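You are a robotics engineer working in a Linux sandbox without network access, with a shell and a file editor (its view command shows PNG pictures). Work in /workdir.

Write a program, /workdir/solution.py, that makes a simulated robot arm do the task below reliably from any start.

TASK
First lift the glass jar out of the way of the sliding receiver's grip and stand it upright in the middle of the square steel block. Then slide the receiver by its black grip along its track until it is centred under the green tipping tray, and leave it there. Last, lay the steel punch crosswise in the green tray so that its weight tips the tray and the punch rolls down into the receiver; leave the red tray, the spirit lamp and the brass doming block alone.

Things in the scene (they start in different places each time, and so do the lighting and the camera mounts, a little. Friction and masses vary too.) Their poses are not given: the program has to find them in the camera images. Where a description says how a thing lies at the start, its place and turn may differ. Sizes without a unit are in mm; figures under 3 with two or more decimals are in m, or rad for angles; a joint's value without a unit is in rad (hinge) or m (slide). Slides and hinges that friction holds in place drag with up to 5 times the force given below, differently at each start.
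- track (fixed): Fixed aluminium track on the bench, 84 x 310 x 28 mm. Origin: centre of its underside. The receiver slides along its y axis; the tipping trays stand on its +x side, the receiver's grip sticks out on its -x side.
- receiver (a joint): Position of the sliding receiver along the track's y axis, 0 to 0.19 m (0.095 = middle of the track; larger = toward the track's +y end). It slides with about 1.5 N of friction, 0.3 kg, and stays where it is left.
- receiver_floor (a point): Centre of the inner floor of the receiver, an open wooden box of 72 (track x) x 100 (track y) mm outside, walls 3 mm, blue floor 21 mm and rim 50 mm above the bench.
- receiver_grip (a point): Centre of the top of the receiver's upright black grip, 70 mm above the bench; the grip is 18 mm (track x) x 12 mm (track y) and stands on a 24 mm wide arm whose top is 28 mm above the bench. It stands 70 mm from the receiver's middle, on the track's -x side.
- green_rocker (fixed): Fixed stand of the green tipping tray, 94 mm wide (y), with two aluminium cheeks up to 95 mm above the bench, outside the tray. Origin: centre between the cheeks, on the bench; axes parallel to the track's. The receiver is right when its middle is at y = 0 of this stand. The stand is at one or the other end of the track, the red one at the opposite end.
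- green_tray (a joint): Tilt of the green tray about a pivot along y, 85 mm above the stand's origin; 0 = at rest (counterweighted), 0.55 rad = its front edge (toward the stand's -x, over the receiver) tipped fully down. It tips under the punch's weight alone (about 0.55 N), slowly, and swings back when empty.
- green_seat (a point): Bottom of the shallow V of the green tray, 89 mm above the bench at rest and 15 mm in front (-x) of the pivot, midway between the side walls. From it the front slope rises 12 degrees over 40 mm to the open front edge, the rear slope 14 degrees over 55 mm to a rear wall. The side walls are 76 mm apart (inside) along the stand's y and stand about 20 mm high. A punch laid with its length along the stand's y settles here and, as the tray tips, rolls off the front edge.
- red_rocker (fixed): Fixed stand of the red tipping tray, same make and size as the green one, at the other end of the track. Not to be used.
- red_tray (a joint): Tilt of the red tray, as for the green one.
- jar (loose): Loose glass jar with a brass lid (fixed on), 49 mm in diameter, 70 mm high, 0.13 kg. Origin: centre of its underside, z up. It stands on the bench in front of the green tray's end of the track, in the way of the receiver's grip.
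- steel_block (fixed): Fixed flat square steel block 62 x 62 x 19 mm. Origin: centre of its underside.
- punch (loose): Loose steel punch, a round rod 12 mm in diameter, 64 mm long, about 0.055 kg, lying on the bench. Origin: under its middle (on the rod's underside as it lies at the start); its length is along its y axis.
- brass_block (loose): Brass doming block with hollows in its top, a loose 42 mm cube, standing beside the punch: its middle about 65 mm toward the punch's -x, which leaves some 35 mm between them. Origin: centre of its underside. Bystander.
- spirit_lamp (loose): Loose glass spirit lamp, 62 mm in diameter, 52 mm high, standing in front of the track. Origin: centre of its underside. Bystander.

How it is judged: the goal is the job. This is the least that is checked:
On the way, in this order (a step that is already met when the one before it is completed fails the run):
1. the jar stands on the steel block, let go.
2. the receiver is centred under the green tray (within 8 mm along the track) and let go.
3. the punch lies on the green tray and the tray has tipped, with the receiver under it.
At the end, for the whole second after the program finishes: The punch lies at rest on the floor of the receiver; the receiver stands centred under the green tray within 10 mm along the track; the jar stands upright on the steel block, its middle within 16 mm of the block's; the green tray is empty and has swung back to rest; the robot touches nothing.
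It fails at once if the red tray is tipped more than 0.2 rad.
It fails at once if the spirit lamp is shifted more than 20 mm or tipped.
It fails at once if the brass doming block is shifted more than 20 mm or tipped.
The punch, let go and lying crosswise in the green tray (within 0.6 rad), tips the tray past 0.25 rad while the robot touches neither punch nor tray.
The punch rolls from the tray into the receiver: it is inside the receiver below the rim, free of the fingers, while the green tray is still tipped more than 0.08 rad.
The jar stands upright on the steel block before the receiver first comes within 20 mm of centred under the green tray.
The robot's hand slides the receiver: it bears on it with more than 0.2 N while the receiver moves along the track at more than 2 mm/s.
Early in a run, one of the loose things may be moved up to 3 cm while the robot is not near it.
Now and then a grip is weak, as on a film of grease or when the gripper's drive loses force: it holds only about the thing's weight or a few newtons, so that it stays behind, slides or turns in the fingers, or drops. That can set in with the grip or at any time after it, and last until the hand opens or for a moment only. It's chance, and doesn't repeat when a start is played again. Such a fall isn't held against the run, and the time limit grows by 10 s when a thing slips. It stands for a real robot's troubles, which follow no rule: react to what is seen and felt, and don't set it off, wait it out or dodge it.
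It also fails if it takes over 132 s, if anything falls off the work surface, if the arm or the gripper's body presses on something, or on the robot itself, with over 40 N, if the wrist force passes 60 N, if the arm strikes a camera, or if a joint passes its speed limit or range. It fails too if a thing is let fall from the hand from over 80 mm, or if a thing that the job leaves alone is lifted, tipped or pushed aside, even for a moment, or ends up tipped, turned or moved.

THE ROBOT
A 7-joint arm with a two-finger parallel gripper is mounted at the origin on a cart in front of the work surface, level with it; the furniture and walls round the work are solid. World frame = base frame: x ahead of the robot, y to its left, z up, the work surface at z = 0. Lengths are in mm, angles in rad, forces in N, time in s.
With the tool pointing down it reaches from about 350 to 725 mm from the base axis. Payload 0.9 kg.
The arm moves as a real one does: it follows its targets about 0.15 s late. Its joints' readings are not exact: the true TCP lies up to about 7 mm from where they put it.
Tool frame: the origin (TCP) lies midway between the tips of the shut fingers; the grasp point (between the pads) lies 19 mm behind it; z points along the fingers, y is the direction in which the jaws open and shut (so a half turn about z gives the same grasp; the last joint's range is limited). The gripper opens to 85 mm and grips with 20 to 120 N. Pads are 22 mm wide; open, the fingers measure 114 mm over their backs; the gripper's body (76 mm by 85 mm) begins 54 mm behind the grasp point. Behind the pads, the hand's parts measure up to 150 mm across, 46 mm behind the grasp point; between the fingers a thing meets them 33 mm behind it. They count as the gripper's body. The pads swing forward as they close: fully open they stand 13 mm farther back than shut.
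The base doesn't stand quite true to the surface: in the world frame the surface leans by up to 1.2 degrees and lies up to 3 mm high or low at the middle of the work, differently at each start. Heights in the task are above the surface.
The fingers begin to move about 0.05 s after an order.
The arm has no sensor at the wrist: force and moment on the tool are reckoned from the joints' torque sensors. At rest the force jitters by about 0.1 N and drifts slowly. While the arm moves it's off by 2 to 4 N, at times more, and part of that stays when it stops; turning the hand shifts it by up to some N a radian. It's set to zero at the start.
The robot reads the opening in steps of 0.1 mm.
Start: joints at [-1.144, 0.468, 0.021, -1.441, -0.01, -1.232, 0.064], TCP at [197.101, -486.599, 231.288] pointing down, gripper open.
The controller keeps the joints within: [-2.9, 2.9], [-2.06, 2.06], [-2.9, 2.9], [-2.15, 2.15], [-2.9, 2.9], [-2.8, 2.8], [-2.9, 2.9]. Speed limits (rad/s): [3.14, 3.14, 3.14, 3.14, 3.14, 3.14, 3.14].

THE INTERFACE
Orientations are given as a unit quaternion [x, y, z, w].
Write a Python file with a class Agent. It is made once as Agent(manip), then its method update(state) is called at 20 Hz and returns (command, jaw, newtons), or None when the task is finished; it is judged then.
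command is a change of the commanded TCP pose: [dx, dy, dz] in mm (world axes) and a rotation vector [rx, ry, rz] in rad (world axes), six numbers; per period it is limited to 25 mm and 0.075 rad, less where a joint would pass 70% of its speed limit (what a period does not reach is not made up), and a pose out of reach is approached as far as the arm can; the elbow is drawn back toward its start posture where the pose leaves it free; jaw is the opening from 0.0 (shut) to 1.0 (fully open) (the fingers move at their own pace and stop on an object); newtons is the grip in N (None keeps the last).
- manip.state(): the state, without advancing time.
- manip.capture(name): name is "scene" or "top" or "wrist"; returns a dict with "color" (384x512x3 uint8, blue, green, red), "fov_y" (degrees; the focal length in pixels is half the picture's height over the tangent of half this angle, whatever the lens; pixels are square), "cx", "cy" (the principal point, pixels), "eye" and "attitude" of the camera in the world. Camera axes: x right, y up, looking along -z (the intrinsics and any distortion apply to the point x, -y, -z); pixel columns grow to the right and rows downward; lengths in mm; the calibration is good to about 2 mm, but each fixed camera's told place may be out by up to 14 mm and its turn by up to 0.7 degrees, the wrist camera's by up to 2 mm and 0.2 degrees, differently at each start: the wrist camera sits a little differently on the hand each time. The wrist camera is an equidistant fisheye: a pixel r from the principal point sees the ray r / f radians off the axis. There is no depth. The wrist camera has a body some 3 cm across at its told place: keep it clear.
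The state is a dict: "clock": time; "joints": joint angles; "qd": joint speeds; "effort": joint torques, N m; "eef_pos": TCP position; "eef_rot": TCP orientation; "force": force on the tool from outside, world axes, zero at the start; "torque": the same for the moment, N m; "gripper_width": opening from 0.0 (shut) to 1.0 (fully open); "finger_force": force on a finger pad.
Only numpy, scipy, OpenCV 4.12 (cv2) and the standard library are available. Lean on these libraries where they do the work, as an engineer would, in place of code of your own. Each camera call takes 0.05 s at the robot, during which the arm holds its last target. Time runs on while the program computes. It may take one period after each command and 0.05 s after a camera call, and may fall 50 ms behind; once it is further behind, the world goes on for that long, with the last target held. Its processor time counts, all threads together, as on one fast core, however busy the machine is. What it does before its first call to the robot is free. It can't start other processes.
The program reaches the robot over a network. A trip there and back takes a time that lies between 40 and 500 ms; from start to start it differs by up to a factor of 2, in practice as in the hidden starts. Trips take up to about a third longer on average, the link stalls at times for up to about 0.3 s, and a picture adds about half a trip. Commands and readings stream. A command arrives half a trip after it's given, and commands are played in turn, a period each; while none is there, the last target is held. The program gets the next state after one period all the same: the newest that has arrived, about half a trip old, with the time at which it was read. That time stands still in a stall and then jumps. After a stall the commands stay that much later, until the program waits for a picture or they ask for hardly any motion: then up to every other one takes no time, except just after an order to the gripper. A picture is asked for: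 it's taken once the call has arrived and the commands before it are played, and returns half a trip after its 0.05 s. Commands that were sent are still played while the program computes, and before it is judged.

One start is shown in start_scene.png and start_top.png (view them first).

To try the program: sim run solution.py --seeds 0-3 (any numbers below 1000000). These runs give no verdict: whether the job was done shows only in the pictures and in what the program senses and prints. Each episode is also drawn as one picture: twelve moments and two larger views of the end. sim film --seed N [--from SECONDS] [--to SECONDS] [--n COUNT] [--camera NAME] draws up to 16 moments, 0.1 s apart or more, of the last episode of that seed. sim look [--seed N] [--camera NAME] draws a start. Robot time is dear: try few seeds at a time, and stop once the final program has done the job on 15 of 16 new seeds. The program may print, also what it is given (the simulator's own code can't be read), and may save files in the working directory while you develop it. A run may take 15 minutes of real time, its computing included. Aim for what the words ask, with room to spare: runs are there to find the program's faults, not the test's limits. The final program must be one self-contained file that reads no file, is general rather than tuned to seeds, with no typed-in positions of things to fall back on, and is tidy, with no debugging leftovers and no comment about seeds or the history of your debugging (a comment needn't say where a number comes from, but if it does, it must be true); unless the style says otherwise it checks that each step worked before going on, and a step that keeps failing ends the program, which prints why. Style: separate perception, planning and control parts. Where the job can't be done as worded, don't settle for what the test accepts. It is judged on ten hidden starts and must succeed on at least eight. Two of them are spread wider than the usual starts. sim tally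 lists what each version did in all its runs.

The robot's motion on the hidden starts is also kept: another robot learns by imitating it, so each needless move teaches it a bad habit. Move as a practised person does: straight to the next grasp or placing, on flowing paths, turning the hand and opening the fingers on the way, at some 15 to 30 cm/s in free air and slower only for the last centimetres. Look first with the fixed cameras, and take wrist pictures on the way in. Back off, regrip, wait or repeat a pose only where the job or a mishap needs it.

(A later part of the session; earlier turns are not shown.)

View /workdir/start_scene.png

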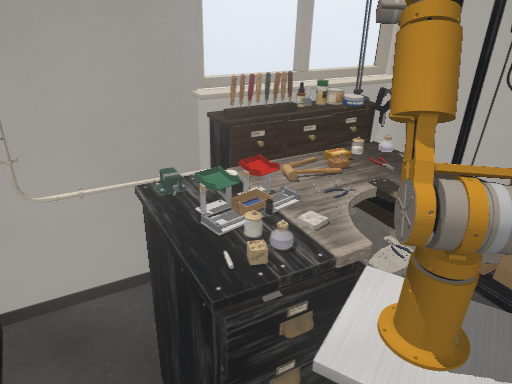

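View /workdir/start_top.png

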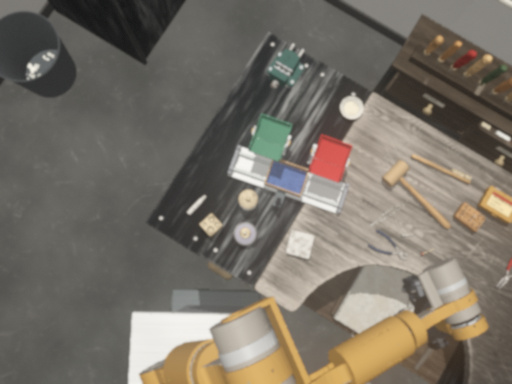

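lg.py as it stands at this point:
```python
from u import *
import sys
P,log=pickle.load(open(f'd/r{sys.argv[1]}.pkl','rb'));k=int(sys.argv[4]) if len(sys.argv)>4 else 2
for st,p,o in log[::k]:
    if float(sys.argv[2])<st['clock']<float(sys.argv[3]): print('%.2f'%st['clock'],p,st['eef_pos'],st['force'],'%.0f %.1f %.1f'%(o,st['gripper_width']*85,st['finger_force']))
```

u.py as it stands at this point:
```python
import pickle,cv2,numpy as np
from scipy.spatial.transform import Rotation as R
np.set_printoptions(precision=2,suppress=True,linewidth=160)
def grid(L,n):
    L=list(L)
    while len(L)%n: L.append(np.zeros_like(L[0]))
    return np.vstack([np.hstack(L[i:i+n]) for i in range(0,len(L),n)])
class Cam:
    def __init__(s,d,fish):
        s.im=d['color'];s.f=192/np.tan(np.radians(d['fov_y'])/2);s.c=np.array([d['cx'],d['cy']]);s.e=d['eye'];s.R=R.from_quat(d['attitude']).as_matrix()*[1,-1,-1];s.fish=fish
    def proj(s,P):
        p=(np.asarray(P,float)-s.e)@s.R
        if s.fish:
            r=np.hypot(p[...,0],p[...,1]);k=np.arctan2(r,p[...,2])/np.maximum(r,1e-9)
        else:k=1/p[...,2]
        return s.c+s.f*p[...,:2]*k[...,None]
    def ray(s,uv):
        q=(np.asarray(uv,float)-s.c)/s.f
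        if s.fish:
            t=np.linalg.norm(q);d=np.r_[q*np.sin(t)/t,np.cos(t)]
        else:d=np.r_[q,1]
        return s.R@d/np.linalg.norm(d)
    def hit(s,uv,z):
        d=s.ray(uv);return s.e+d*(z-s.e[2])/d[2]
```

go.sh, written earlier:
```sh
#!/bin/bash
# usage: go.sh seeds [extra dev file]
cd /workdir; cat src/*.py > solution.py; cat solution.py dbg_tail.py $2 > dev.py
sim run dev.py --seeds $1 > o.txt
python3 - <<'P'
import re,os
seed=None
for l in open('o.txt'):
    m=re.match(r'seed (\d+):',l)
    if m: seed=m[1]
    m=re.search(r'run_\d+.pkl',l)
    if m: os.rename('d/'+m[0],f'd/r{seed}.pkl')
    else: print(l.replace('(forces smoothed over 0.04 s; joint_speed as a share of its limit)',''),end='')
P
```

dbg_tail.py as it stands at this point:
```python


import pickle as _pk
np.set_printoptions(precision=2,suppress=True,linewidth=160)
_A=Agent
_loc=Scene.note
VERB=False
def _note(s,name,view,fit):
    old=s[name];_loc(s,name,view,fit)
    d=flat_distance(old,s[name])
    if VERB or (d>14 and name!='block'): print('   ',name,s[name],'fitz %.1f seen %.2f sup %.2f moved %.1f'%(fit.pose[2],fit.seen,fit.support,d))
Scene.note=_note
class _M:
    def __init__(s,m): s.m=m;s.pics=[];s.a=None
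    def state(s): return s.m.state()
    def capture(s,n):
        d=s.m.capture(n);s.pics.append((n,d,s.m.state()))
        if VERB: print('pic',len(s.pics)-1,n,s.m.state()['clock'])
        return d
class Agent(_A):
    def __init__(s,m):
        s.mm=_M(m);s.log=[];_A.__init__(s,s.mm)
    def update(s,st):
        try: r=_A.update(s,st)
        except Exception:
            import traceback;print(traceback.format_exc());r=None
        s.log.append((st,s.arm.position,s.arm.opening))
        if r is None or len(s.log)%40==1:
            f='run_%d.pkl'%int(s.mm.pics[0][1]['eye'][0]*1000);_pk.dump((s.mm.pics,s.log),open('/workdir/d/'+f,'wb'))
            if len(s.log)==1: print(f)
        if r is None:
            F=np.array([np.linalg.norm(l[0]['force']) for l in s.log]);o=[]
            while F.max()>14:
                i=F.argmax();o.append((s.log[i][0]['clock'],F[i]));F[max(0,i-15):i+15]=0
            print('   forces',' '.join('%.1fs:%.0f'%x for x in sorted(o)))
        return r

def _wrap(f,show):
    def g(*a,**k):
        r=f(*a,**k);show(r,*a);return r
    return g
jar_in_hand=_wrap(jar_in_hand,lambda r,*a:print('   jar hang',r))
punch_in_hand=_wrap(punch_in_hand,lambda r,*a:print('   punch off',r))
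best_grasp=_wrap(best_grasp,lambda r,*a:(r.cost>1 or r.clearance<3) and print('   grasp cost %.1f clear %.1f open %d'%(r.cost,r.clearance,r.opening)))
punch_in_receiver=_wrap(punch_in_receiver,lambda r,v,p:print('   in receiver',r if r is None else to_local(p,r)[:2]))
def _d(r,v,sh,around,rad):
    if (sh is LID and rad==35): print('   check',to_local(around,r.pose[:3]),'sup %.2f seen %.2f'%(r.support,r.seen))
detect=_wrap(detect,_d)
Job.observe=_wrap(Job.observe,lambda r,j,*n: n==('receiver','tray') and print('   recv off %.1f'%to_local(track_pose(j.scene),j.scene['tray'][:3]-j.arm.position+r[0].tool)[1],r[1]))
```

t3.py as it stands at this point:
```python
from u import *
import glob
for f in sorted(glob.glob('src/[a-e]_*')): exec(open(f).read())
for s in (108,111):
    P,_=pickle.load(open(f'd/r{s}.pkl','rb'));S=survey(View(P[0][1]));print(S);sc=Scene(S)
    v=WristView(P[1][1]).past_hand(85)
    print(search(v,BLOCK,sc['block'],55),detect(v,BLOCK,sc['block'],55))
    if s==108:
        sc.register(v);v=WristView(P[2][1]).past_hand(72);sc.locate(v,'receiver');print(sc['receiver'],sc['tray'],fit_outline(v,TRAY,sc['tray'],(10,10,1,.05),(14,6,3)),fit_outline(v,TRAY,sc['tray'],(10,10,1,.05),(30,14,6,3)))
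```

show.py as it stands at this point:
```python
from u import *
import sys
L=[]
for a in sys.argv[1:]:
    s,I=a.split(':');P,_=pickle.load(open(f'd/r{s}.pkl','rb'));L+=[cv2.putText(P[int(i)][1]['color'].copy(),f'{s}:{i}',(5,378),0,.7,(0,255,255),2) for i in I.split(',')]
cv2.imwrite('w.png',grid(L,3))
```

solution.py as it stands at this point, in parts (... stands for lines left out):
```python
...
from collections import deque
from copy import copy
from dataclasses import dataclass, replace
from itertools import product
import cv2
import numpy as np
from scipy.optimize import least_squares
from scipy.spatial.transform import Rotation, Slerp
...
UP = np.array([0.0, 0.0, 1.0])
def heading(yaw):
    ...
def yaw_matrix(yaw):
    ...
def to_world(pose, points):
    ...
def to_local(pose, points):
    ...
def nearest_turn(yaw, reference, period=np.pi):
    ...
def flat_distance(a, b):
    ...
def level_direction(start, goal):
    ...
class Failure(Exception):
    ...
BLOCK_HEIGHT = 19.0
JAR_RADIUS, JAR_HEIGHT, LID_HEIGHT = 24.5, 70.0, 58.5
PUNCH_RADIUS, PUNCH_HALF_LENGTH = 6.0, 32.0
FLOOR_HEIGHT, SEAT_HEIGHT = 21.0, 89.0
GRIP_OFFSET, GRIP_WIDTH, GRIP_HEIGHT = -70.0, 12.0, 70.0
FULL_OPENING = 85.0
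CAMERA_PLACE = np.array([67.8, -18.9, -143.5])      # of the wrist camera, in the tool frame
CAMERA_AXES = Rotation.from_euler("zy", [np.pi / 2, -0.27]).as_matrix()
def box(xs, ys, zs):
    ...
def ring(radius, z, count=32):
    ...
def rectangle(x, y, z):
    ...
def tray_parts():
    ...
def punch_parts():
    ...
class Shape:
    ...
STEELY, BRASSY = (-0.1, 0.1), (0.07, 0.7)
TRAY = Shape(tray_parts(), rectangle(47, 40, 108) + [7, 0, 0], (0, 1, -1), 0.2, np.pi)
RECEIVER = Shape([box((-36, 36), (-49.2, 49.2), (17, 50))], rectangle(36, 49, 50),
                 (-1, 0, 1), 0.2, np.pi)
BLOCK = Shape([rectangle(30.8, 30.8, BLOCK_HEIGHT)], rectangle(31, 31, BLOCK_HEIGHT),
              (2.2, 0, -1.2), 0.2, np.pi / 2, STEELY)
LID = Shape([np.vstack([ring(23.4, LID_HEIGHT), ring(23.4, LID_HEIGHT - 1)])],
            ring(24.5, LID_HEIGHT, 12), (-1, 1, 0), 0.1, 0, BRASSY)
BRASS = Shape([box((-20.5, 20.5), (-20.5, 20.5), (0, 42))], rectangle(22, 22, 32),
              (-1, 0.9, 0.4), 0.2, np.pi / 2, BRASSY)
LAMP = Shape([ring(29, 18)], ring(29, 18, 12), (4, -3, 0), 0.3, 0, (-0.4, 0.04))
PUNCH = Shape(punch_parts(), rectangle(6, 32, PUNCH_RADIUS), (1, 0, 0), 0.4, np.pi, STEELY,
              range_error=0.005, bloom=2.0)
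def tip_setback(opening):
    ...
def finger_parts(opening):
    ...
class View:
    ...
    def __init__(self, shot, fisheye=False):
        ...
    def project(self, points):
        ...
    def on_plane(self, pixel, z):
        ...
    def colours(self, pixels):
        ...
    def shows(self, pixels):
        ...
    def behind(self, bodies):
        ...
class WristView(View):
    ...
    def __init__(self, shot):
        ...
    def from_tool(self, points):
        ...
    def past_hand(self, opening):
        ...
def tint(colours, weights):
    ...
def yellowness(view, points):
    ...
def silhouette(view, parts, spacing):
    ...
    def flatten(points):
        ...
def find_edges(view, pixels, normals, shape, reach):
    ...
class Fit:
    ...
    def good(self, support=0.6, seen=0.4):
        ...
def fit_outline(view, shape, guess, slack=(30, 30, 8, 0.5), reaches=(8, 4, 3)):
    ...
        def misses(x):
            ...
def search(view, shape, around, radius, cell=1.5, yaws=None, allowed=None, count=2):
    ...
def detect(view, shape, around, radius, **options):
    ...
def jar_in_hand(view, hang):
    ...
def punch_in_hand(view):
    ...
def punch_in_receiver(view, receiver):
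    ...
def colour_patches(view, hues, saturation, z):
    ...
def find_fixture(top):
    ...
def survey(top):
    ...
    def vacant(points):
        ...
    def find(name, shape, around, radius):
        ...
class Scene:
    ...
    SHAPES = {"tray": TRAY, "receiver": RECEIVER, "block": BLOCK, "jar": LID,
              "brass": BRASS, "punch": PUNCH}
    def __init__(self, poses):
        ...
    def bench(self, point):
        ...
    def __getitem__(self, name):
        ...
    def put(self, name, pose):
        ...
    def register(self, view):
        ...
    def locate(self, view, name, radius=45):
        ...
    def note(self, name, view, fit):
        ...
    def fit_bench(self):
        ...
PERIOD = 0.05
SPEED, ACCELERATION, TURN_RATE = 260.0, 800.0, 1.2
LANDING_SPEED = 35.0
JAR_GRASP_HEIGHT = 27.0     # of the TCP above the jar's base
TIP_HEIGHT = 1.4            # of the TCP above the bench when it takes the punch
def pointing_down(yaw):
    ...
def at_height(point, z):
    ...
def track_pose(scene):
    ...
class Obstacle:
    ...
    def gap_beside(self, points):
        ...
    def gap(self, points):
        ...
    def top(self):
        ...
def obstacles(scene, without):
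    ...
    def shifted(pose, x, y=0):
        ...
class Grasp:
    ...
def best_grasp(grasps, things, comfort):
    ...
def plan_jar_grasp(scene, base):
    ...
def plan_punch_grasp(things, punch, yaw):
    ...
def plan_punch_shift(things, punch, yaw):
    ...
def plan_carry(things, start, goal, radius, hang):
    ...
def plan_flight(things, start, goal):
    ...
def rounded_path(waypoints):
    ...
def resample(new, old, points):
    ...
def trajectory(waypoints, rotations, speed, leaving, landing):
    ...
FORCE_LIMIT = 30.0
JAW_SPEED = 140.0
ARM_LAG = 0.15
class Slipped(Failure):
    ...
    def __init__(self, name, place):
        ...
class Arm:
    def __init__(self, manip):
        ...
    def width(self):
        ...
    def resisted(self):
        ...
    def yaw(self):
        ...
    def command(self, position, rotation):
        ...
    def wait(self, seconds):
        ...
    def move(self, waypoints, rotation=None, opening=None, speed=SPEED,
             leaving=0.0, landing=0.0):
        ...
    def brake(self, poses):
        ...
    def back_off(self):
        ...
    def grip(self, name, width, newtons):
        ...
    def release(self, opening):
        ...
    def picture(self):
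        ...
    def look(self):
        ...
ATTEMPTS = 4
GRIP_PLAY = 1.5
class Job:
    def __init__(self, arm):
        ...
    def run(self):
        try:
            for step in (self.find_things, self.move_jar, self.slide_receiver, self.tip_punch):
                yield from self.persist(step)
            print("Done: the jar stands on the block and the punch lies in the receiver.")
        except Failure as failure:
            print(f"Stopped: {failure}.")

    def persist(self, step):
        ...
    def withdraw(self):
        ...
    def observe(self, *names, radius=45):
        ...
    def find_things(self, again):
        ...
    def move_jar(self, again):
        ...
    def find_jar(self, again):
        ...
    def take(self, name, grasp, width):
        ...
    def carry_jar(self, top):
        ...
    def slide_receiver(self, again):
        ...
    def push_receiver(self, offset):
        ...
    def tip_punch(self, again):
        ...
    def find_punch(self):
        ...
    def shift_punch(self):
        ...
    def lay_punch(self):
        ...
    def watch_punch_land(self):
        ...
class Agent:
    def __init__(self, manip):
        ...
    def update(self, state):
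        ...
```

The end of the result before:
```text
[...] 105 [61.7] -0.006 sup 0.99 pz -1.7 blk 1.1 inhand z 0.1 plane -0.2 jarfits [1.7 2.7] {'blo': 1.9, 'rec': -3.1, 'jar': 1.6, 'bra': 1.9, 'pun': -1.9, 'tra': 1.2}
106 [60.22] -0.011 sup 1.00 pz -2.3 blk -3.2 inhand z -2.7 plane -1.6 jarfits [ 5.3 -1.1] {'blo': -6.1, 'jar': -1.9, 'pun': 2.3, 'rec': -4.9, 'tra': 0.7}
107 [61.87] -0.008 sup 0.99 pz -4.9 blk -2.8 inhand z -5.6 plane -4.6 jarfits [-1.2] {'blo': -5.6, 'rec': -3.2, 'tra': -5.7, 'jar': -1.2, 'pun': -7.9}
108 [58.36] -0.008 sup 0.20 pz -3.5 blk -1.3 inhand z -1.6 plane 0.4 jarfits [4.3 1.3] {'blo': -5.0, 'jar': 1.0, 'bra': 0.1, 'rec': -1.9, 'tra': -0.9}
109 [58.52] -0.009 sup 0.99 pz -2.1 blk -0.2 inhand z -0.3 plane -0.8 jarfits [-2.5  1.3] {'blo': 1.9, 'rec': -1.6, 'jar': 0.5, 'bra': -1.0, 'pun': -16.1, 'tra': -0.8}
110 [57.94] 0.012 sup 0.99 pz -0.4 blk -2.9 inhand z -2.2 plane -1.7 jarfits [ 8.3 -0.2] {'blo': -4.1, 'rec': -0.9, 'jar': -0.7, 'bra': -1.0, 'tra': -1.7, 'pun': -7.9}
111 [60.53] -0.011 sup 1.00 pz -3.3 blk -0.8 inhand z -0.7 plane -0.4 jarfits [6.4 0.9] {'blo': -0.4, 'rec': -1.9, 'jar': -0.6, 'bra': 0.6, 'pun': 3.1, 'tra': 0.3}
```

```bash
cd /workdir; python3 - <<'E'
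s=open('dbg_tail.py').read()
s=s.replace("            print('   forces'","""            W=[l[0]['clock'] for a,l in zip(s.log,s.log[1:]) if a[0]['finger_force']>20 and l[0]['finger_force']<14 and l[2]==0]
            if W: print('   WEAK',W)
            print('   forces'""")
open('dbg_tail.py','w').write(s)
E
cat > c.sh <<'E'
#!/bin/bash
./go.sh "$@" | grep -v 'printed:\|drawn' | tr '\n' ' ' | sed 's/seed \([0-9]*\):/\nseed \1:/g; s/  */ /g; s/of it while the program computed//g; s/the jar stands on the block and the punch lies in the receiver//g; s/in receiver/R/g'
E
chmod +x c.sh; ./c.sh 108,111,112,113,114,115,116,117,118,119,120,121,122,123
```

```text

seed 108: ran (25.02 s, 0.47 s ) peaks : {'wrist_N': 26.73, 'joint_speed': 0.41} jar hang [-1.49 0.43 29.42] check [-2.76 -3.47 -5.6 ] sup 0.81 seen 1.00 recv off 0.0 {'tray', 'receiver'} punch off 1.25 R [19.11 14.91] R [-4.42 11.09] R [-3.27 11.07] Done: . forces 18.2s:19 21.5s:29 
seed 111: ran (27.58 s, 0.52 s ) peaks : {'wrist_N': 12.69, 'joint_speed': 0.36} jar hang [-1.36 0.79 28.16] check [ 0.02 -0.36 3.96] sup 0.93 seen 1.00 recv off 0.3 {'tray', 'receiver'} tip_punch, attempt 1: the punch slipped from the fingers. punch off 1.5 R [-13.95 6.65] R [-6.34 6.44] R [-6.32 6.42] Done: . forces 6.2s:17 
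seed 112: ran (26.51 s, 0.48 s ) peaks : {'wrist_N': 11.87, 'joint_speed': 0.43} jar hang [-0.91 1.23 29.65] check [-1.46 -0.06 0.05] sup 0.84 seen 1.00 recv off 2.5 {'tray', 'receiver'} punch off 2.0 R [-15.43 -0.74] R [-7.55 0.6 ] R [-7.59 0.38] Done: . forces 6.7s:19 
seed 113: ran (27.4 s, 0.51 s ) peaks : {'wrist_N': 17.58, 'joint_speed': 0.35} jar hang [-2.18 0.92 26.37] check [-1.09 -0.01 1.48] sup 0.84 seen 1.00 recv off 3.8 {'tray', 'receiver'} recv off -0.7 {'tray', 'receiver'} punch off 1.0 R [-18.14 6.58] R [-17.19 6.66] Done: . forces 20.6s:21 
seed 114: ran (25.49 s, 0.52 s ) peaks : {'wrist_N': 12.73, 'joint_speed': 0.26} jar hang [-1.17 0.6 28.6 ] check [-1.07 0.3 0.4 ] sup 0.97 seen 1.00 recv off 5.1 {'receiver', 'tray'} recv off -4.7 {'receiver', 'tray'} recv off 0.8 {'receiver', 'tray'} punch off 2.25 R [-18.91 -5.07] R [-18.18 -5.25] Done: . forces 6.1s:16 
seed 115: ran (25.67 s, 1.42 s ) peaks : {'wrist_N': 9.82, 'joint_speed': 0.25} jar hang [-0.83 -0.45 31.77] check [-1.19 -0.08 0.23] sup 0.85 seen 1.00 recv off -0.4 {'tray', 'receiver'} grasp cost 2.8 clear -0.3 open 26 grasp cost 0.0 clear -0.2 open 26 grasp cost 2.8 clear -3.3 open 26 grasp cost 0.0 clear -0.6 open 26 grasp cost 2.8 clear -4.7 open 26 grasp cost 1.0 clear -1.1 open 26 grasp cost 2.8 clear -6.2 open 26 grasp cost 1.0 clear -3.4 open 26 grasp cost 2.5 clear -7.7 open 26 grasp cost 1.0 clear -7.8 open 26 grasp cost 2.5 clear -8.3 open 26 grasp cost 1.0 clear -12.0 open 26 grasp cost 2.8 clear -7.7 open 26 grasp cost 1.0 clear -16.3 open 26 grasp cost 2.5 clear -7.6 open 26 tip_punch, attempt 1: there is no free place beside the punch. grasp cost 2.8 clear -0.3 open 26 grasp cost 0.0 clear -0.2 open 26 grasp cost 2.8 clear -3.3 open 26 grasp cost 0.0 clear -0.6 open 26 grasp cost 2.8 clear -4.7 open 26 grasp cost 1.0 clear -1.0 open 26 grasp cost 2.8 clear -6.2 open 26 grasp cost 1.0 clear -3.3 open 26 grasp cost 2.5 clear -7.7 open 26 grasp cost 1.0 clear -7.8 open 26 grasp cost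 2.5 clear -8.3 open 26 grasp cost 1.0 clear -12.0 open 26 grasp cost 2.8 clear -7.7 open 26 grasp cost 1.0 clear -16.3 open 26 grasp cost 2.5 clear -7.6 open 26 tip_punch, attempt 2: there is no free place beside the punch. grasp cost 2.8 clear -0.4 open 26 grasp cost 0.0 clear -0.2 open 26 grasp cost 2.8 clear -3.3 open 26 grasp cost 0.0 clear -0.5 open 26 grasp cost 2.8 clear -4.7 open 26 grasp cost 1.0 clear -1.0 open 26 grasp cost 2.8 clear -6.2 open 26 grasp cost 1.0 clear -3.2 open 26 grasp cost 2.5 clear -7.7 open 26 grasp cost 1.0 clear -7.7 open 26 grasp cost 2.5 clear -8.3 open 26 grasp cost 1.0 clear -12.0 open 26 grasp cost 2.8 clear -7.7 open 26 grasp cost 0.2 clear -16.9 open 26 grasp cost 2.5 clear -7.6 open 26 tip_punch, attempt 3: there is no free place beside the punch. grasp cost 2.8 clear -0.4 open 26 grasp cost 0.0 clear -0.3 open 26 grasp cost 2.8 clear -3.3 open 26 grasp cost 0.0 clear -0.4 open 26 grasp cost 2.8 clear -4.8 open 26 grasp cost 1.0 clear -0.9 open 26 grasp cost 2.8 clear -6.3 open 26 grasp cost 1.0 clear -3.2 open 26 grasp cost 2.5 clear -7.8 open 26 grasp cost 1.0 clear -7.7 open 26 grasp cost 2.5 clear -8.3 open 26 grasp cost 1.0 clear -11.9 open 26 grasp cost 2.8 clear -7.7 open 26 grasp cost 1.0 clear -16.2 open 26 grasp cost 2.5 clear -7.6 open 26 tip_punch, attempt 4: there is no free place beside the punch. Stopped: tip_punch failed 4 times. forces 
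seed 116: ran (25.22 s, 0.45 s ) peaks : {'wrist_N': 15.32, 'joint_speed': 0.38} jar hang [-1.96 -0.55 27.81] check [-1.49 -0.56 1.03] sup 0.88 seen 1.00 recv off -1.9 {'receiver', 'tray'} punch off 0.75 R [-22.35 0.63] R [-14.94 1.92] R [-14.93 1.88] Done: . forces 18.2s:18 
seed 117: ran (25.35 s, 0.43 s ) peaks : {'wrist_N': 16.16, 'joint_speed': 0.37} grasp cost 1.6 clear 11.9 open 72 jar hang [-0.5 0.48 30.16] check [-2.8 -0.77 -1.5 ] sup 0.93 seen 1.00 recv off -1.6 {'tray', 'receiver'} punch off 1.0 R [-19.9 8.32] R [-16.51 7.93] R [-16.55 8.01] Done: . forces 6.8s:19 18.1s:19 
seed 118: ran (23.37 s, 0.38 s ) peaks : {'wrist_N': 14.45, 'joint_speed': 0.42} jar hang [-2.28 0.26 28.41] check [-1.58 -0.51 -0.23] sup 0.88 seen 1.00 recv off -0.6 {'tray', 'receiver'} punch off 1.25 R [-23.22 9.19] R [-17.38 7.42] R [-17.39 7.33] Done: . forces 17.1s:17 
seed 119: ran (35.94 s, 0.49 s ) peaks : {'wrist_N': 15.69, 'joint_speed': 0.36} move_jar, attempt 1: the jar slipped from the fingers. move_jar, attempt 2: the jar slipped from the fingers. jar hang [-0.98 0.69 29.19] check [-1.15 -0.15 -0.1 ] sup 0.93 seen 1.00 recv off -0.3 {'tray', 'receiver'} punch off 1.75 R [-17.66 2.99] R [-4.3 5.26] R [-4.3 5.21] Done: . WEAK [7.2667] forces 11.6s:17 16.2s:19 
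seed 120: ran (26.2 s, 0.33 s ) peaks : {'wrist_N': 17.28, 'joint_speed': 0.4} jar hang [-2.48 -0.56 27.76] check [-0.64 -0.35 3.64] sup 0.89 seen 1.00 recv off 0.2 {'tray', 'receiver'} punch off 1.5 R [-17.75 3.19] R [-0.62 3.33] R [-0.62 3.04] Done: . forces 19.0s:19 
seed 121: ran (25.77 s, 0.38 s ) peaks : {'wrist_N': 11.05, 'joint_speed': 0.28} jar hang [-1.86 1.55 28.02] check [-1.78 0.03 0.14] sup 0.84 seen 1.00 recv off 1.4 {'receiver', 'tray'} punch off 2.0 R [-22.27 9.38] R [-22.13 9.49] Done: . forces 
seed 122: ran (25.3 s, 1.51 s ) peaks : {'wrist_N': 11.85, 'joint_speed': 0.31} jar hang [-0.3 0.09 32.46] check [-4.35 -1.71 -2.65] sup 0.84 seen 1.00 recv off 0.4 {'receiver', 'tray'} grasp cost 1.0 clear -3.5 open 26 grasp cost 0.0 clear -1.1 open 26 grasp cost 1.0 clear -9.3 open 26 grasp cost 1.0 clear -1.5 open 26 grasp cost 2.5 clear -11.1 open 26 grasp cost 1.0 clear -3.8 open 26 grasp cost 1.0 clear -16.2 open 26 grasp cost 1.0 clear -8.2 open 26 grasp cost 3.5 clear -17.6 open 26 grasp cost 1.0 clear -12.4 open 26 grasp cost 3.5 clear -20.6 open 26 grasp cost 1.0 clear -14.6 open 26 grasp cost 2.8 clear -22.7 open 26 grasp cost 0.2 clear -16.4 open 26 grasp cost 2.8 clear -21.9 open 26 tip_punch, attempt 1: there is no free place beside the punch. grasp cost 1.0 clear -3.5 open 26 grasp cost 0.0 clear -1.2 open 26 grasp cost 2.5 clear -7.9 open 26 grasp cost 0.2 clear -2.2 open 26 grasp cost 2.5 clear -10.9 open 26 grasp cost 1.0 clear -3.7 open 26 grasp cost 1.0 clear -16.1 open 26 grasp cost 1.0 clear -8.1 open 26 grasp cost 3.5 clear -17.3 open 26 grasp cost 1.0 clear -12.4 open 26 grasp cost 3.5 clear -20.3 open 26 grasp cost 1.0 clear -14.7 open 26 grasp cost 2.8 clear -22.3 open 26 grasp cost 0.2 clear -16.6 open 26 grasp cost 2.8 clear -21.6 open 26 tip_punch, attempt 2: there is no free place beside the punch. grasp cost 1.0 clear -3.5 open 26 grasp cost 0.0 clear -1.3 open 26 grasp cost 1.0 clear -9.4 open 26 grasp cost 0.2 clear -2.0 open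 26 grasp cost 2.5 clear -10.9 open 26 grasp cost 1.0 clear -3.6 open 26 grasp cost 1.0 clear -16.1 open 26 grasp cost 1.0 clear -8.1 open 26 grasp cost 3.5 clear -17.3 open 26 grasp cost 1.0 clear -12.4 open 26 grasp cost 3.5 clear -20.4 open 26 grasp cost 1.0 clear -14.6 open 26 grasp cost 2.8 clear -22.3 open 26 grasp cost 0.2 clear -16.7 open 26 grasp cost 2.8 clear -21.6 open 26 tip_punch, attempt 3: there is no free place beside the punch. grasp cost 1.0 clear -3.5 open 26 grasp cost 0.0 clear -1.4 open 26 grasp cost 1.0 clear -9.4 open 26 grasp cost 0.2 clear -2.0 open 26 grasp cost 2.5 clear -11.0 open 26 grasp cost 1.0 clear -3.5 open 26 grasp cost 1.0 clear -16.1 open 26 grasp cost 1.0 clear -8.0 open 26 grasp cost 3.5 clear -17.4 open 26 grasp cost 1.0 clear -12.3 open 26 grasp cost 3.5 clear -20.4 open 26 grasp cost 1.0 clear -14.5 open 26 grasp cost 2.8 clear -22.4 open 26 grasp cost 0.0 clear -16.9 open 26 grasp cost 2.8 clear -21.7 open 26 tip_punch, attempt 4: there is no free place beside the punch. Stopped: tip_punch failed 4 times. forces 
seed 123: ran (26.76 s, 0.52 s ) peaks : {'wrist_N': 20.07, 'joint_speed': 0.33} jar hang [-1.12 0.14 28.83] check [-0.23 -0.98 -1.12] sup 0.82 seen 1.00 recv off -1.0 {'tray', 'receiver'} punch off 0.75 R [-10.51 3.67] R [-9.89 3.68] Done: . WEAK [9.7167] forces 20.1s:21 14 run
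```

```bash
cd /workdir; python3 show.py 115:0,6 122:0,6 114:5,6 119:2,3,4 122:3,4 108:7; python3 lg.py 119 6.9 8.2; echo; python3 lg.py 119 11.4 13; echo; python3 lg.py 111 17 18.8; echo; python3 lg.py 108 21.1 21.9; echo; python3 lg.py 123 9.4 11;  sed -i 's/(r.cost>1 or r.clearance<3)/(r.cost>2 or r.clearance<3) and __import__("sys")._getframe(3).f_code.co_name!="plan_punch_shift"/' dbg_tail.py
```

View /workdir/w.png

```text
6.93 [ 532.36 -141.97   81.83] [ 531.87 -142.28   25.37] [ 0.88  0.99 10.29] 0 47.5 17.5
7.08 [ 530.31 -145.17   96.87] [ 531.87 -142.32   25.54] [1.98 0.46 5.96] 0 46.9 30.1
7.14 [ 524.96 -153.49  106.09] [ 531.74 -142.26   25.57] [1.75 0.12 4.46] 0 46.9 30.4
7.27 [ 516.15 -167.21  109.23] [ 530.2  -141.56   26.74] [1.6  0.57 0.34] 0 47.8 5.1
7.38 [ 503.79 -186.46  109.23] [ 530.2  -141.61   38.03] [-0.45 -0.22 -2.11] 0 46.4 2.2
7.42 [ 489.85 -208.17  109.23] [ 530.71 -141.78   45.25] [-1.34  0.94 -2.08] 0 46.2 2.7
7.52 [ 477.06 -226.01  109.23] [ 531.71 -142.11   64.95] [-0.6   1.04 -0.76] 0 34.2 0.0
7.67 [ 468.99 -233.95  109.23] [ 531.59 -142.81   90.74] [-0.43  1.64 -0.07] 0 8.9 0.0
7.77 [ 467.34 -235.48  109.23] [ 528.21 -147.47   99.75] [-0.68  2.15 -0.17] 0 0.1 0.0
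7.88 [ 467.34 -235.48  109.23] [ 522.08 -162.08  107.97] [1.97 1.85 0.3 ] 0 0.0 0.0
7.98 [ 467.34 -235.48  109.23] [ 510.37 -179.24  109.96] [ 0.65  1.78 -0.  ] 0 0.0 0.0
8.07 [ 467.45 -235.26  109.27] [ 499.21 -195.98  110.25] [-0.14  1.69  0.53] 72 0.0 0.0
8.18 [ 469.36 -231.52  109.95] [ 483.94 -218.33  110.42] [-0.01  1.24 -0.58] 72 0.0 0.0

11.43 [ 529.91 -141.43   41.64] [ 530.21 -142.57   26.23] [-0.27  2.08  1.08] 0 56.0 0.0
11.52 [ 529.91 -141.43   61.26] [ 530.02 -142.71   26.06] [-0.21  2.03  1.23] 0 49.9 0.0
11.59 [ 529.88 -141.48   81.89] [ 530.01 -142.92   26.11] [-0.22  2.    8.93] 0 47.4 14.8
11.68 [ 527.84 -144.73   97.14] [ 530.04 -142.99   26.21] [ 0.13  2.49 13.97] 0 46.8 29.7
11.83 [ 522.56 -153.15  106.34] [ 529.74 -142.88   26.03] [-0.36  1.11  0.48] 0 46.7 31.5
11.94 [ 514.16 -166.57  109.43] [ 528.14 -142.3    26.54] [ 0.24  0.73 -0.2 ] 0 47.3 14.7
12.01 [ 502.47 -185.22  109.44] [ 526.25 -141.59   30.51] [ 0.3   1.25 -1.8 ] 0 47.3 13.1
12.10 [ 488.81 -207.04  109.44] [ 526.97 -141.56   43.83] [ 0.01  0.91 -1.6 ] 0 45.9 5.6
12.18 [ 476.09 -225.27  109.44] [ 528.12 -141.87   58.45] [-0.71  1.24 -0.9 ] 0 38.3 0.0
12.33 [ 468.1  -233.34  109.44] [ 528.22 -142.71   87.29] [0.01 3.07 0.19] 0 13.2 0.0
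12.44 [ 466.47 -234.89  109.44] [ 524.56 -148.69  100.41] [ 1.35  1.6  -0.17] 0 0.1 0.0
12.53 [ 466.47 -234.89  109.44] [ 520.32 -159.64  107.33] [0.12 1.99 0.39] 0 0.0 0.0
12.64 [ 466.47 -234.89  109.44] [ 508.93 -177.97  109.92] [1.28 2.3  0.22] 0 0.0 0.0
12.73 [ 466.58 -234.67  109.48] [ 496.68 -196.27  110.23] [0.4  3.18 0.5 ] 72 0.0 0.0
12.83 [ 468.41 -230.89  110.18] [ 483.77 -215.73  110.37] [ 0.63  0.72 -0.43] 72 0.0 0.0
12.94 [ 473.57 -220.24  112.15] [ 472.92 -229.15  110.4 ] [ 0.67  0.37 -0.  ] 72 0.0 0.0

17.01 [452.34 -27.87  57.69] [451.6  -28.19   1.12] [-2.16  0.61  4.06] 0 10.3 30.7
17.07 [455.74 -30.58  74.57] [451.57 -28.15   1.23] [-1.31  0.36 -0.98] 0 10.3 30.3
17.21 [463.9  -37.09  87.08] [449.68 -28.05   6.03] [-0.53  0.61 -2.75] 0 10.3 30.3
17.32 [477.1  -47.61  95.57] [450.46 -28.14  21.39] [-1.41  0.56 -3.  ] 0 10.3 30.3
17.42 [493.17 -60.42 103.21] [451.32 -28.22  40.68] [-0.23  2.54 -0.87] 0 11.7 4.3
17.51 [509.45 -73.4  110.95] [452.96 -28.58  58.32] [-1.14  0.78 -1.87] 0 5.2 0.0
17.60 [520.85 -82.48 116.37] [456.88 -31.73  73.31] [-1.76  1.99  0.4 ] 0 0.0 0.0
17.71 [525.74 -86.38 118.69] [466.19 -38.44  86.33] [-2.12  1.41 -0.29] 0 0.0 0.0
17.80 [524.49 -85.81 118.08] [477.74 -47.17  95.55] [-1.93  2.16  0.73] 26 0.0 0.0
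17.91 [517.82 -82.79 114.85] [494.6  -60.04 105.53] [-1.94  1.13 -0.15] 26 0.0 0.0
18.01 [504.49 -76.76 108.38] [509.37 -71.7  112.7 ] [-1.09  1.31  0.65] 26 0.0 0.0
18.09 [485.06 -67.97  98.96] [518.28 -79.45 116.93] [-1.62  0.49  0.93] 26 0.0 0.0
18.21 [463.62 -58.26  88.57] [523.74 -84.48 119.29] [-1.96  1.44 -0.19] 26 13.3 0.0
18.31 [445.26 -49.96  79.66] [523.12 -84.39 118.52] [-1.51  1.89  0.7 ] 26 25.8 0.0
18.41 [433.33 -44.56  73.88] [516.05 -81.82 112.85] [-0.89  0.5   0.1 ] 26 26.0 0.0
18.52 [428.12 -42.2   71.35] [500.6  -75.34 104.97] [ 0.81 -0.25  2.22] 26 26.0 0.0
18.61 [427.35 -41.85  70.98] [483.57 -67.42  96.8 ] [-1.19  0.18  2.19] 26 26.0 0.0

21.19 [ 663.54 -193.1    92.07] [ 663.32 -193.35   99.64] [ 1.99 -2.49 -0.11] 21 10.4 29.3
21.27 [ 663.54 -193.1    96.32] [ 663.41 -193.38   95.67] [ 0.58 -1.56 -0.42] 21 10.4 29.3
21.33 [ 663.54 -193.1   108.32] [ 663.45 -193.38   94.05] [ 0.95 -1.61  0.12] 21 10.4 29.3
21.49 [ 663.49 -193.05  127.09] [ 663.65 -193.48   92.53] [-1.62 -0.01  7.73] 21 11.0 23.1
21.58 [ 660.96 -190.49  144.03] [ 659.89 -191.58   92.07] [-15.16   6.1   19.73] 21 20.5 12.9
21.66 [ 654.67 -184.1   153.76] [ 659.76 -191.51   92.17] [-13.21   5.11  15.87] 21 20.8 11.0
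21.76 [ 644.94 -174.21  156.95] [ 660.39 -191.83   93.01] [-1.11 -0.31  1.14] 21 20.9 1.5
21.89 [ 636.88 -166.03  158.31] [ 661.45 -192.73  104.29] [ 1.67 -2.75 -3.2 ] 21 20.9 0.0

9.77 [ 384.08 -371.57   73.24] [ 385.04 -371.66   78.81] [-0.35 -1.74 -2.44] 0 46.6 22.5
9.85 [ 383.72 -371.52   63.8 ] [ 384.82 -371.69   78.63] [-0.36 -1.28 -1.99] 0 46.1 33.7
9.89 [ 383.41 -371.48   55.97] [ 384.74 -371.73   78.56] [-0.46 -1.4  -1.8 ] 0 46.1 33.7
10.05 [ 383.22 -371.46   50.85] [ 384.58 -371.78   78.43] [-0.12 -1.49 -2.01] 0 46.1 33.7
10.14 [ 383.14 -371.45   48.89] [ 384.53 -371.86   78.31] [-0.23 -1.61 -2.04] 0 46.1 33.7
10.24 [ 383.14 -371.45   48.78] [ 384.73 -372.01   76.84] [-0.4  -1.93 -1.43] 0 46.1 33.7
10.33 [ 383.14 -371.45   48.78] [ 384.81 -372.02   71.9 ] [-0.4  -0.52 -0.15] 0 46.1 33.7
10.47 [ 383.14 -371.45   49.03] [ 383.57 -371.93   61.43] [ 0.16 -1.07 -1.24] 68 46.1 33.7
10.55 [ 383.21 -371.46   53.29] [ 382.86 -372.1    55.84] [-0.17 -1.47 -0.98] 68 46.1 33.7
10.65 [ 383.4  -371.48   65.28] [ 382.41 -372.35   51.56] [ 0.06 -1.6  -1.77] 68 46.1 33.7
10.74 [ 383.71 -371.52   84.68] [ 382.37 -372.51   50.04] [-0.   -2.18 -1.6 ] 68 46.1 33.7
10.82 [ 384.01 -371.56  103.58] [ 382.49 -372.65   49.72] [-0.04 -2.32 -1.71] 68 46.1 33.7
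10.97 [ 384.19 -371.58  114.85] [ 382.6  -372.69   49.67] [-0.16 -2.21 -0.16] 68 54.4 0.0
```

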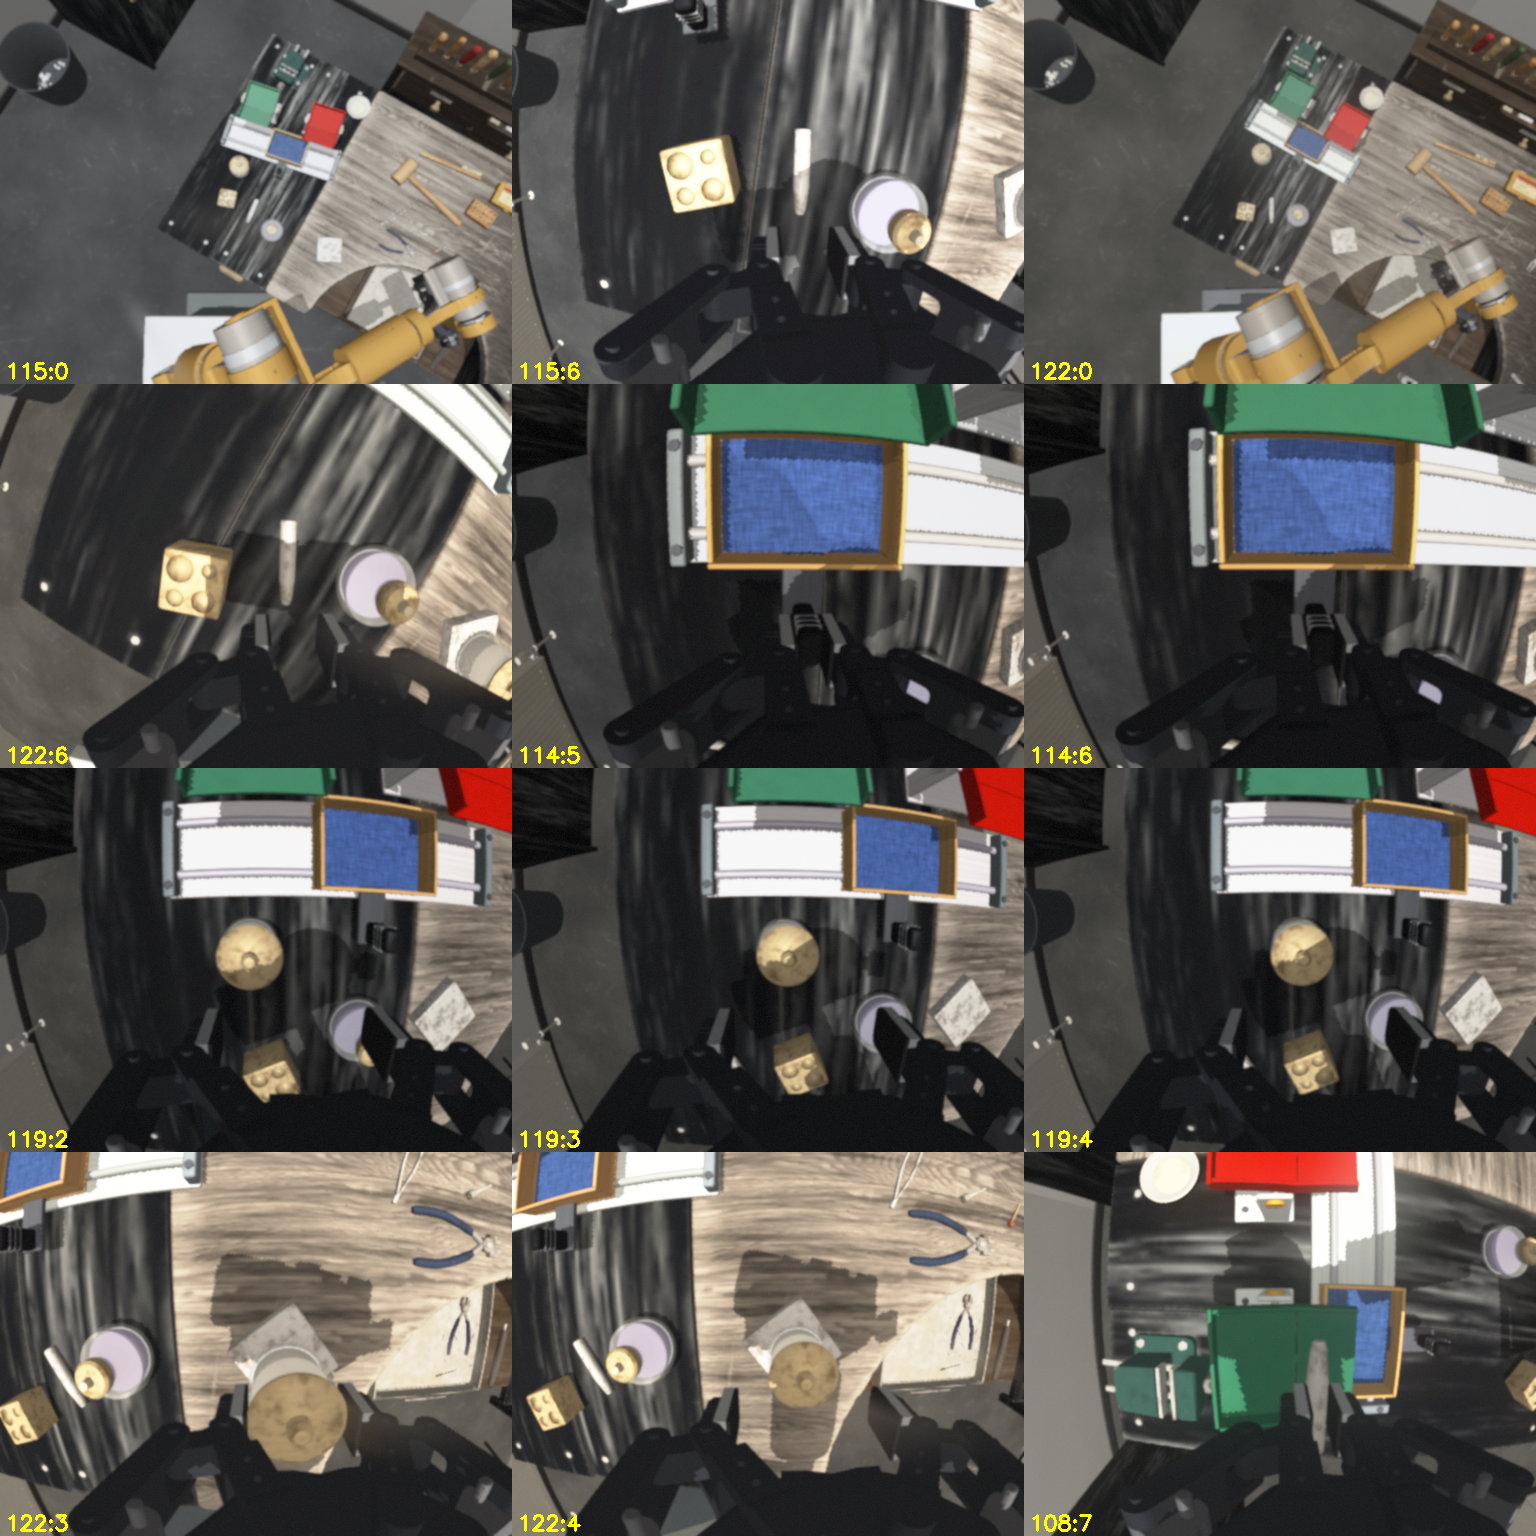

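```bash
cd /workdir; cat > t5.py <<'E'
from u import *
import glob
for f in sorted(glob.glob('src/[a-e]_*')): exec(open(f).read())
for s,I in ((114,(5,6,7)),(113,(5,6)),(112,(5,)),(116,(5,)),(117,(5,))):
    P,log=pickle.load(open(f'd/r{s}.pkl','rb'));sc=Scene(survey(View(P[0][1])))
    v=WristView(P[1][1]).past_hand(85);sc.register(v)
    for n in ("receiver","jar","lamp","brass","punch"): sc.locate(v,n)
    v=WristView(P[2][1]).past_hand(72)
    for n in ("receiver","tray","jar","lamp","brass","punch","block"): sc.locate(v,n)
    T=sc['tray'];print(s,'recv0',to_local(T,sc['receiver'][:3]),sc['receiver'][3]-T[3])
    for i in I:
        v=WristView(P[i][1]).past_hand(13);sc.put('receiver',np.r_[to_world(T,[-61,0,0]),T[3]]);sc.locate(v,'receiver',30);sc.locate(v,'tray',30)
        cmd=[l for l in log if l[0]['clock']<P[i][2]['clock']-.2][-2][1]
        print('  cmd',to_local(T,cmd),'tool',to_local(T,v.tool),'recv',to_local(T,sc['receiver'][:3]),'tray',to_local(T,sc['tray'][:3]),'yaws %.3f %.3f'%(sc['receiver'][3]-T[3],sc['tray'][3]-T[3]))
L=[]
for s,i,x,y in ((1,9,84,310),(3,7,58,260),(2,7,610-512,275),(122,6,378,205)):
    P,_=pickle.load(open(f'd/r{s}.pkl','rb'));i+=s==3;L.append(cv2.resize(P[i][1]['color'][y-55:y+55,max(0,x-55):max(0,x-55)+110],None,fx=4,fy=4,interpolation=cv2.INTER_CUBIC))
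for s in (0,2,4,6):
    d=pickle.load(open(f'd/s{s}.pkl','rb'));S=survey(View(d['top']));v=View(d['scene']);x,y=v.project(S['lamp'][:3]+25*UP).astype(int)
    print(np.linalg.norm(v.eye-S['lamp'][:3])/v.focal/8,np.degrees(np.arcsin(v.eye[2]/np.linalg.norm(v.eye-S['lamp'][:3]))))
    L.append(cv2.resize(d['scene']['color'][y-27:y+28,x-27:x+28],None,fx=8,fy=8,interpolation=cv2.INTER_CUBIC))
cv2.imwrite('z.png',grid(L,4))
E
python3 t5.py
```

View /workdir/z.png

```text
114 recv0 [-57.42 -70.74   0.06] 0.004371971766573446
  cmd [-127.58    0.47   46.07] tool [-127.35   -4.97   45.96] recv [-57.8   -5.47  -0.12] tray [ 2.45  5.21 -0.32] yaws 0.000 0.002
  cmd [-127.58    6.3    46.07] tool [-127.35    1.09   45.92] recv [-57.67   0.77   0.14] tray [ 2.45  0.7  -0.04] yaws 0.001 -0.014
  cmd [-127.6     0.89   46.05] tool [-127.47    3.35   45.86] recv [-57.7    3.14   0.24] tray [2.4  0.68 0.03] yaws 0.001 -0.014
113 recv0 [-60.66 -79.47   0.19] 0.013218440619131577
  cmd [-131.18   -0.12   46.41] tool [-130.83   -6.18   46.75] recv [-61.09  -6.46   0.55] tray [0.65 3.61 0.17] yaws 0.005 0.004
  cmd [-131.2     4.43   46.43] tool [-130.85   -0.86   46.76] recv [-61.09  -1.08   0.9 ] tray [0.53 3.57 0.54] yaws 0.004 -0.000
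112 recv0 [-59.54 -72.83  -0.17] 0.002146129855557344
  cmd [-129.62    0.61   46.01] tool [-129.56   -3.73   45.61] recv [-59.81  -6.77  -0.62] tray [ 0.57 -0.14 -0.77] yaws -0.001 -0.006
116 recv0 [-60.74 -76.04  -0.31] 0.0128942336521079
  cmd [-131.24   -0.1    45.77] tool [-132.04   -3.82   45.08] recv [-60.69  -2.43   0.06] tray [-0.19 -0.58  0.4 ] yaws 0.005 -0.003
117 recv0 [-59.64 -64.95   0.01] 0.020764887971507995
  cmd [-130.31   -0.6    46.13] tool [-130.89   -4.97   46.4 ] recv [-59.83  -3.37  -1.29] tray [ 1.19  0.44 -1.81] yaws 0.021 0.015
0.3272030134977529 32.28541480547873
0.3300228007427453 31.839118564813138
0.32315242994183835 33.923344474619974
0.3382511584642093 32.62766541987778
```

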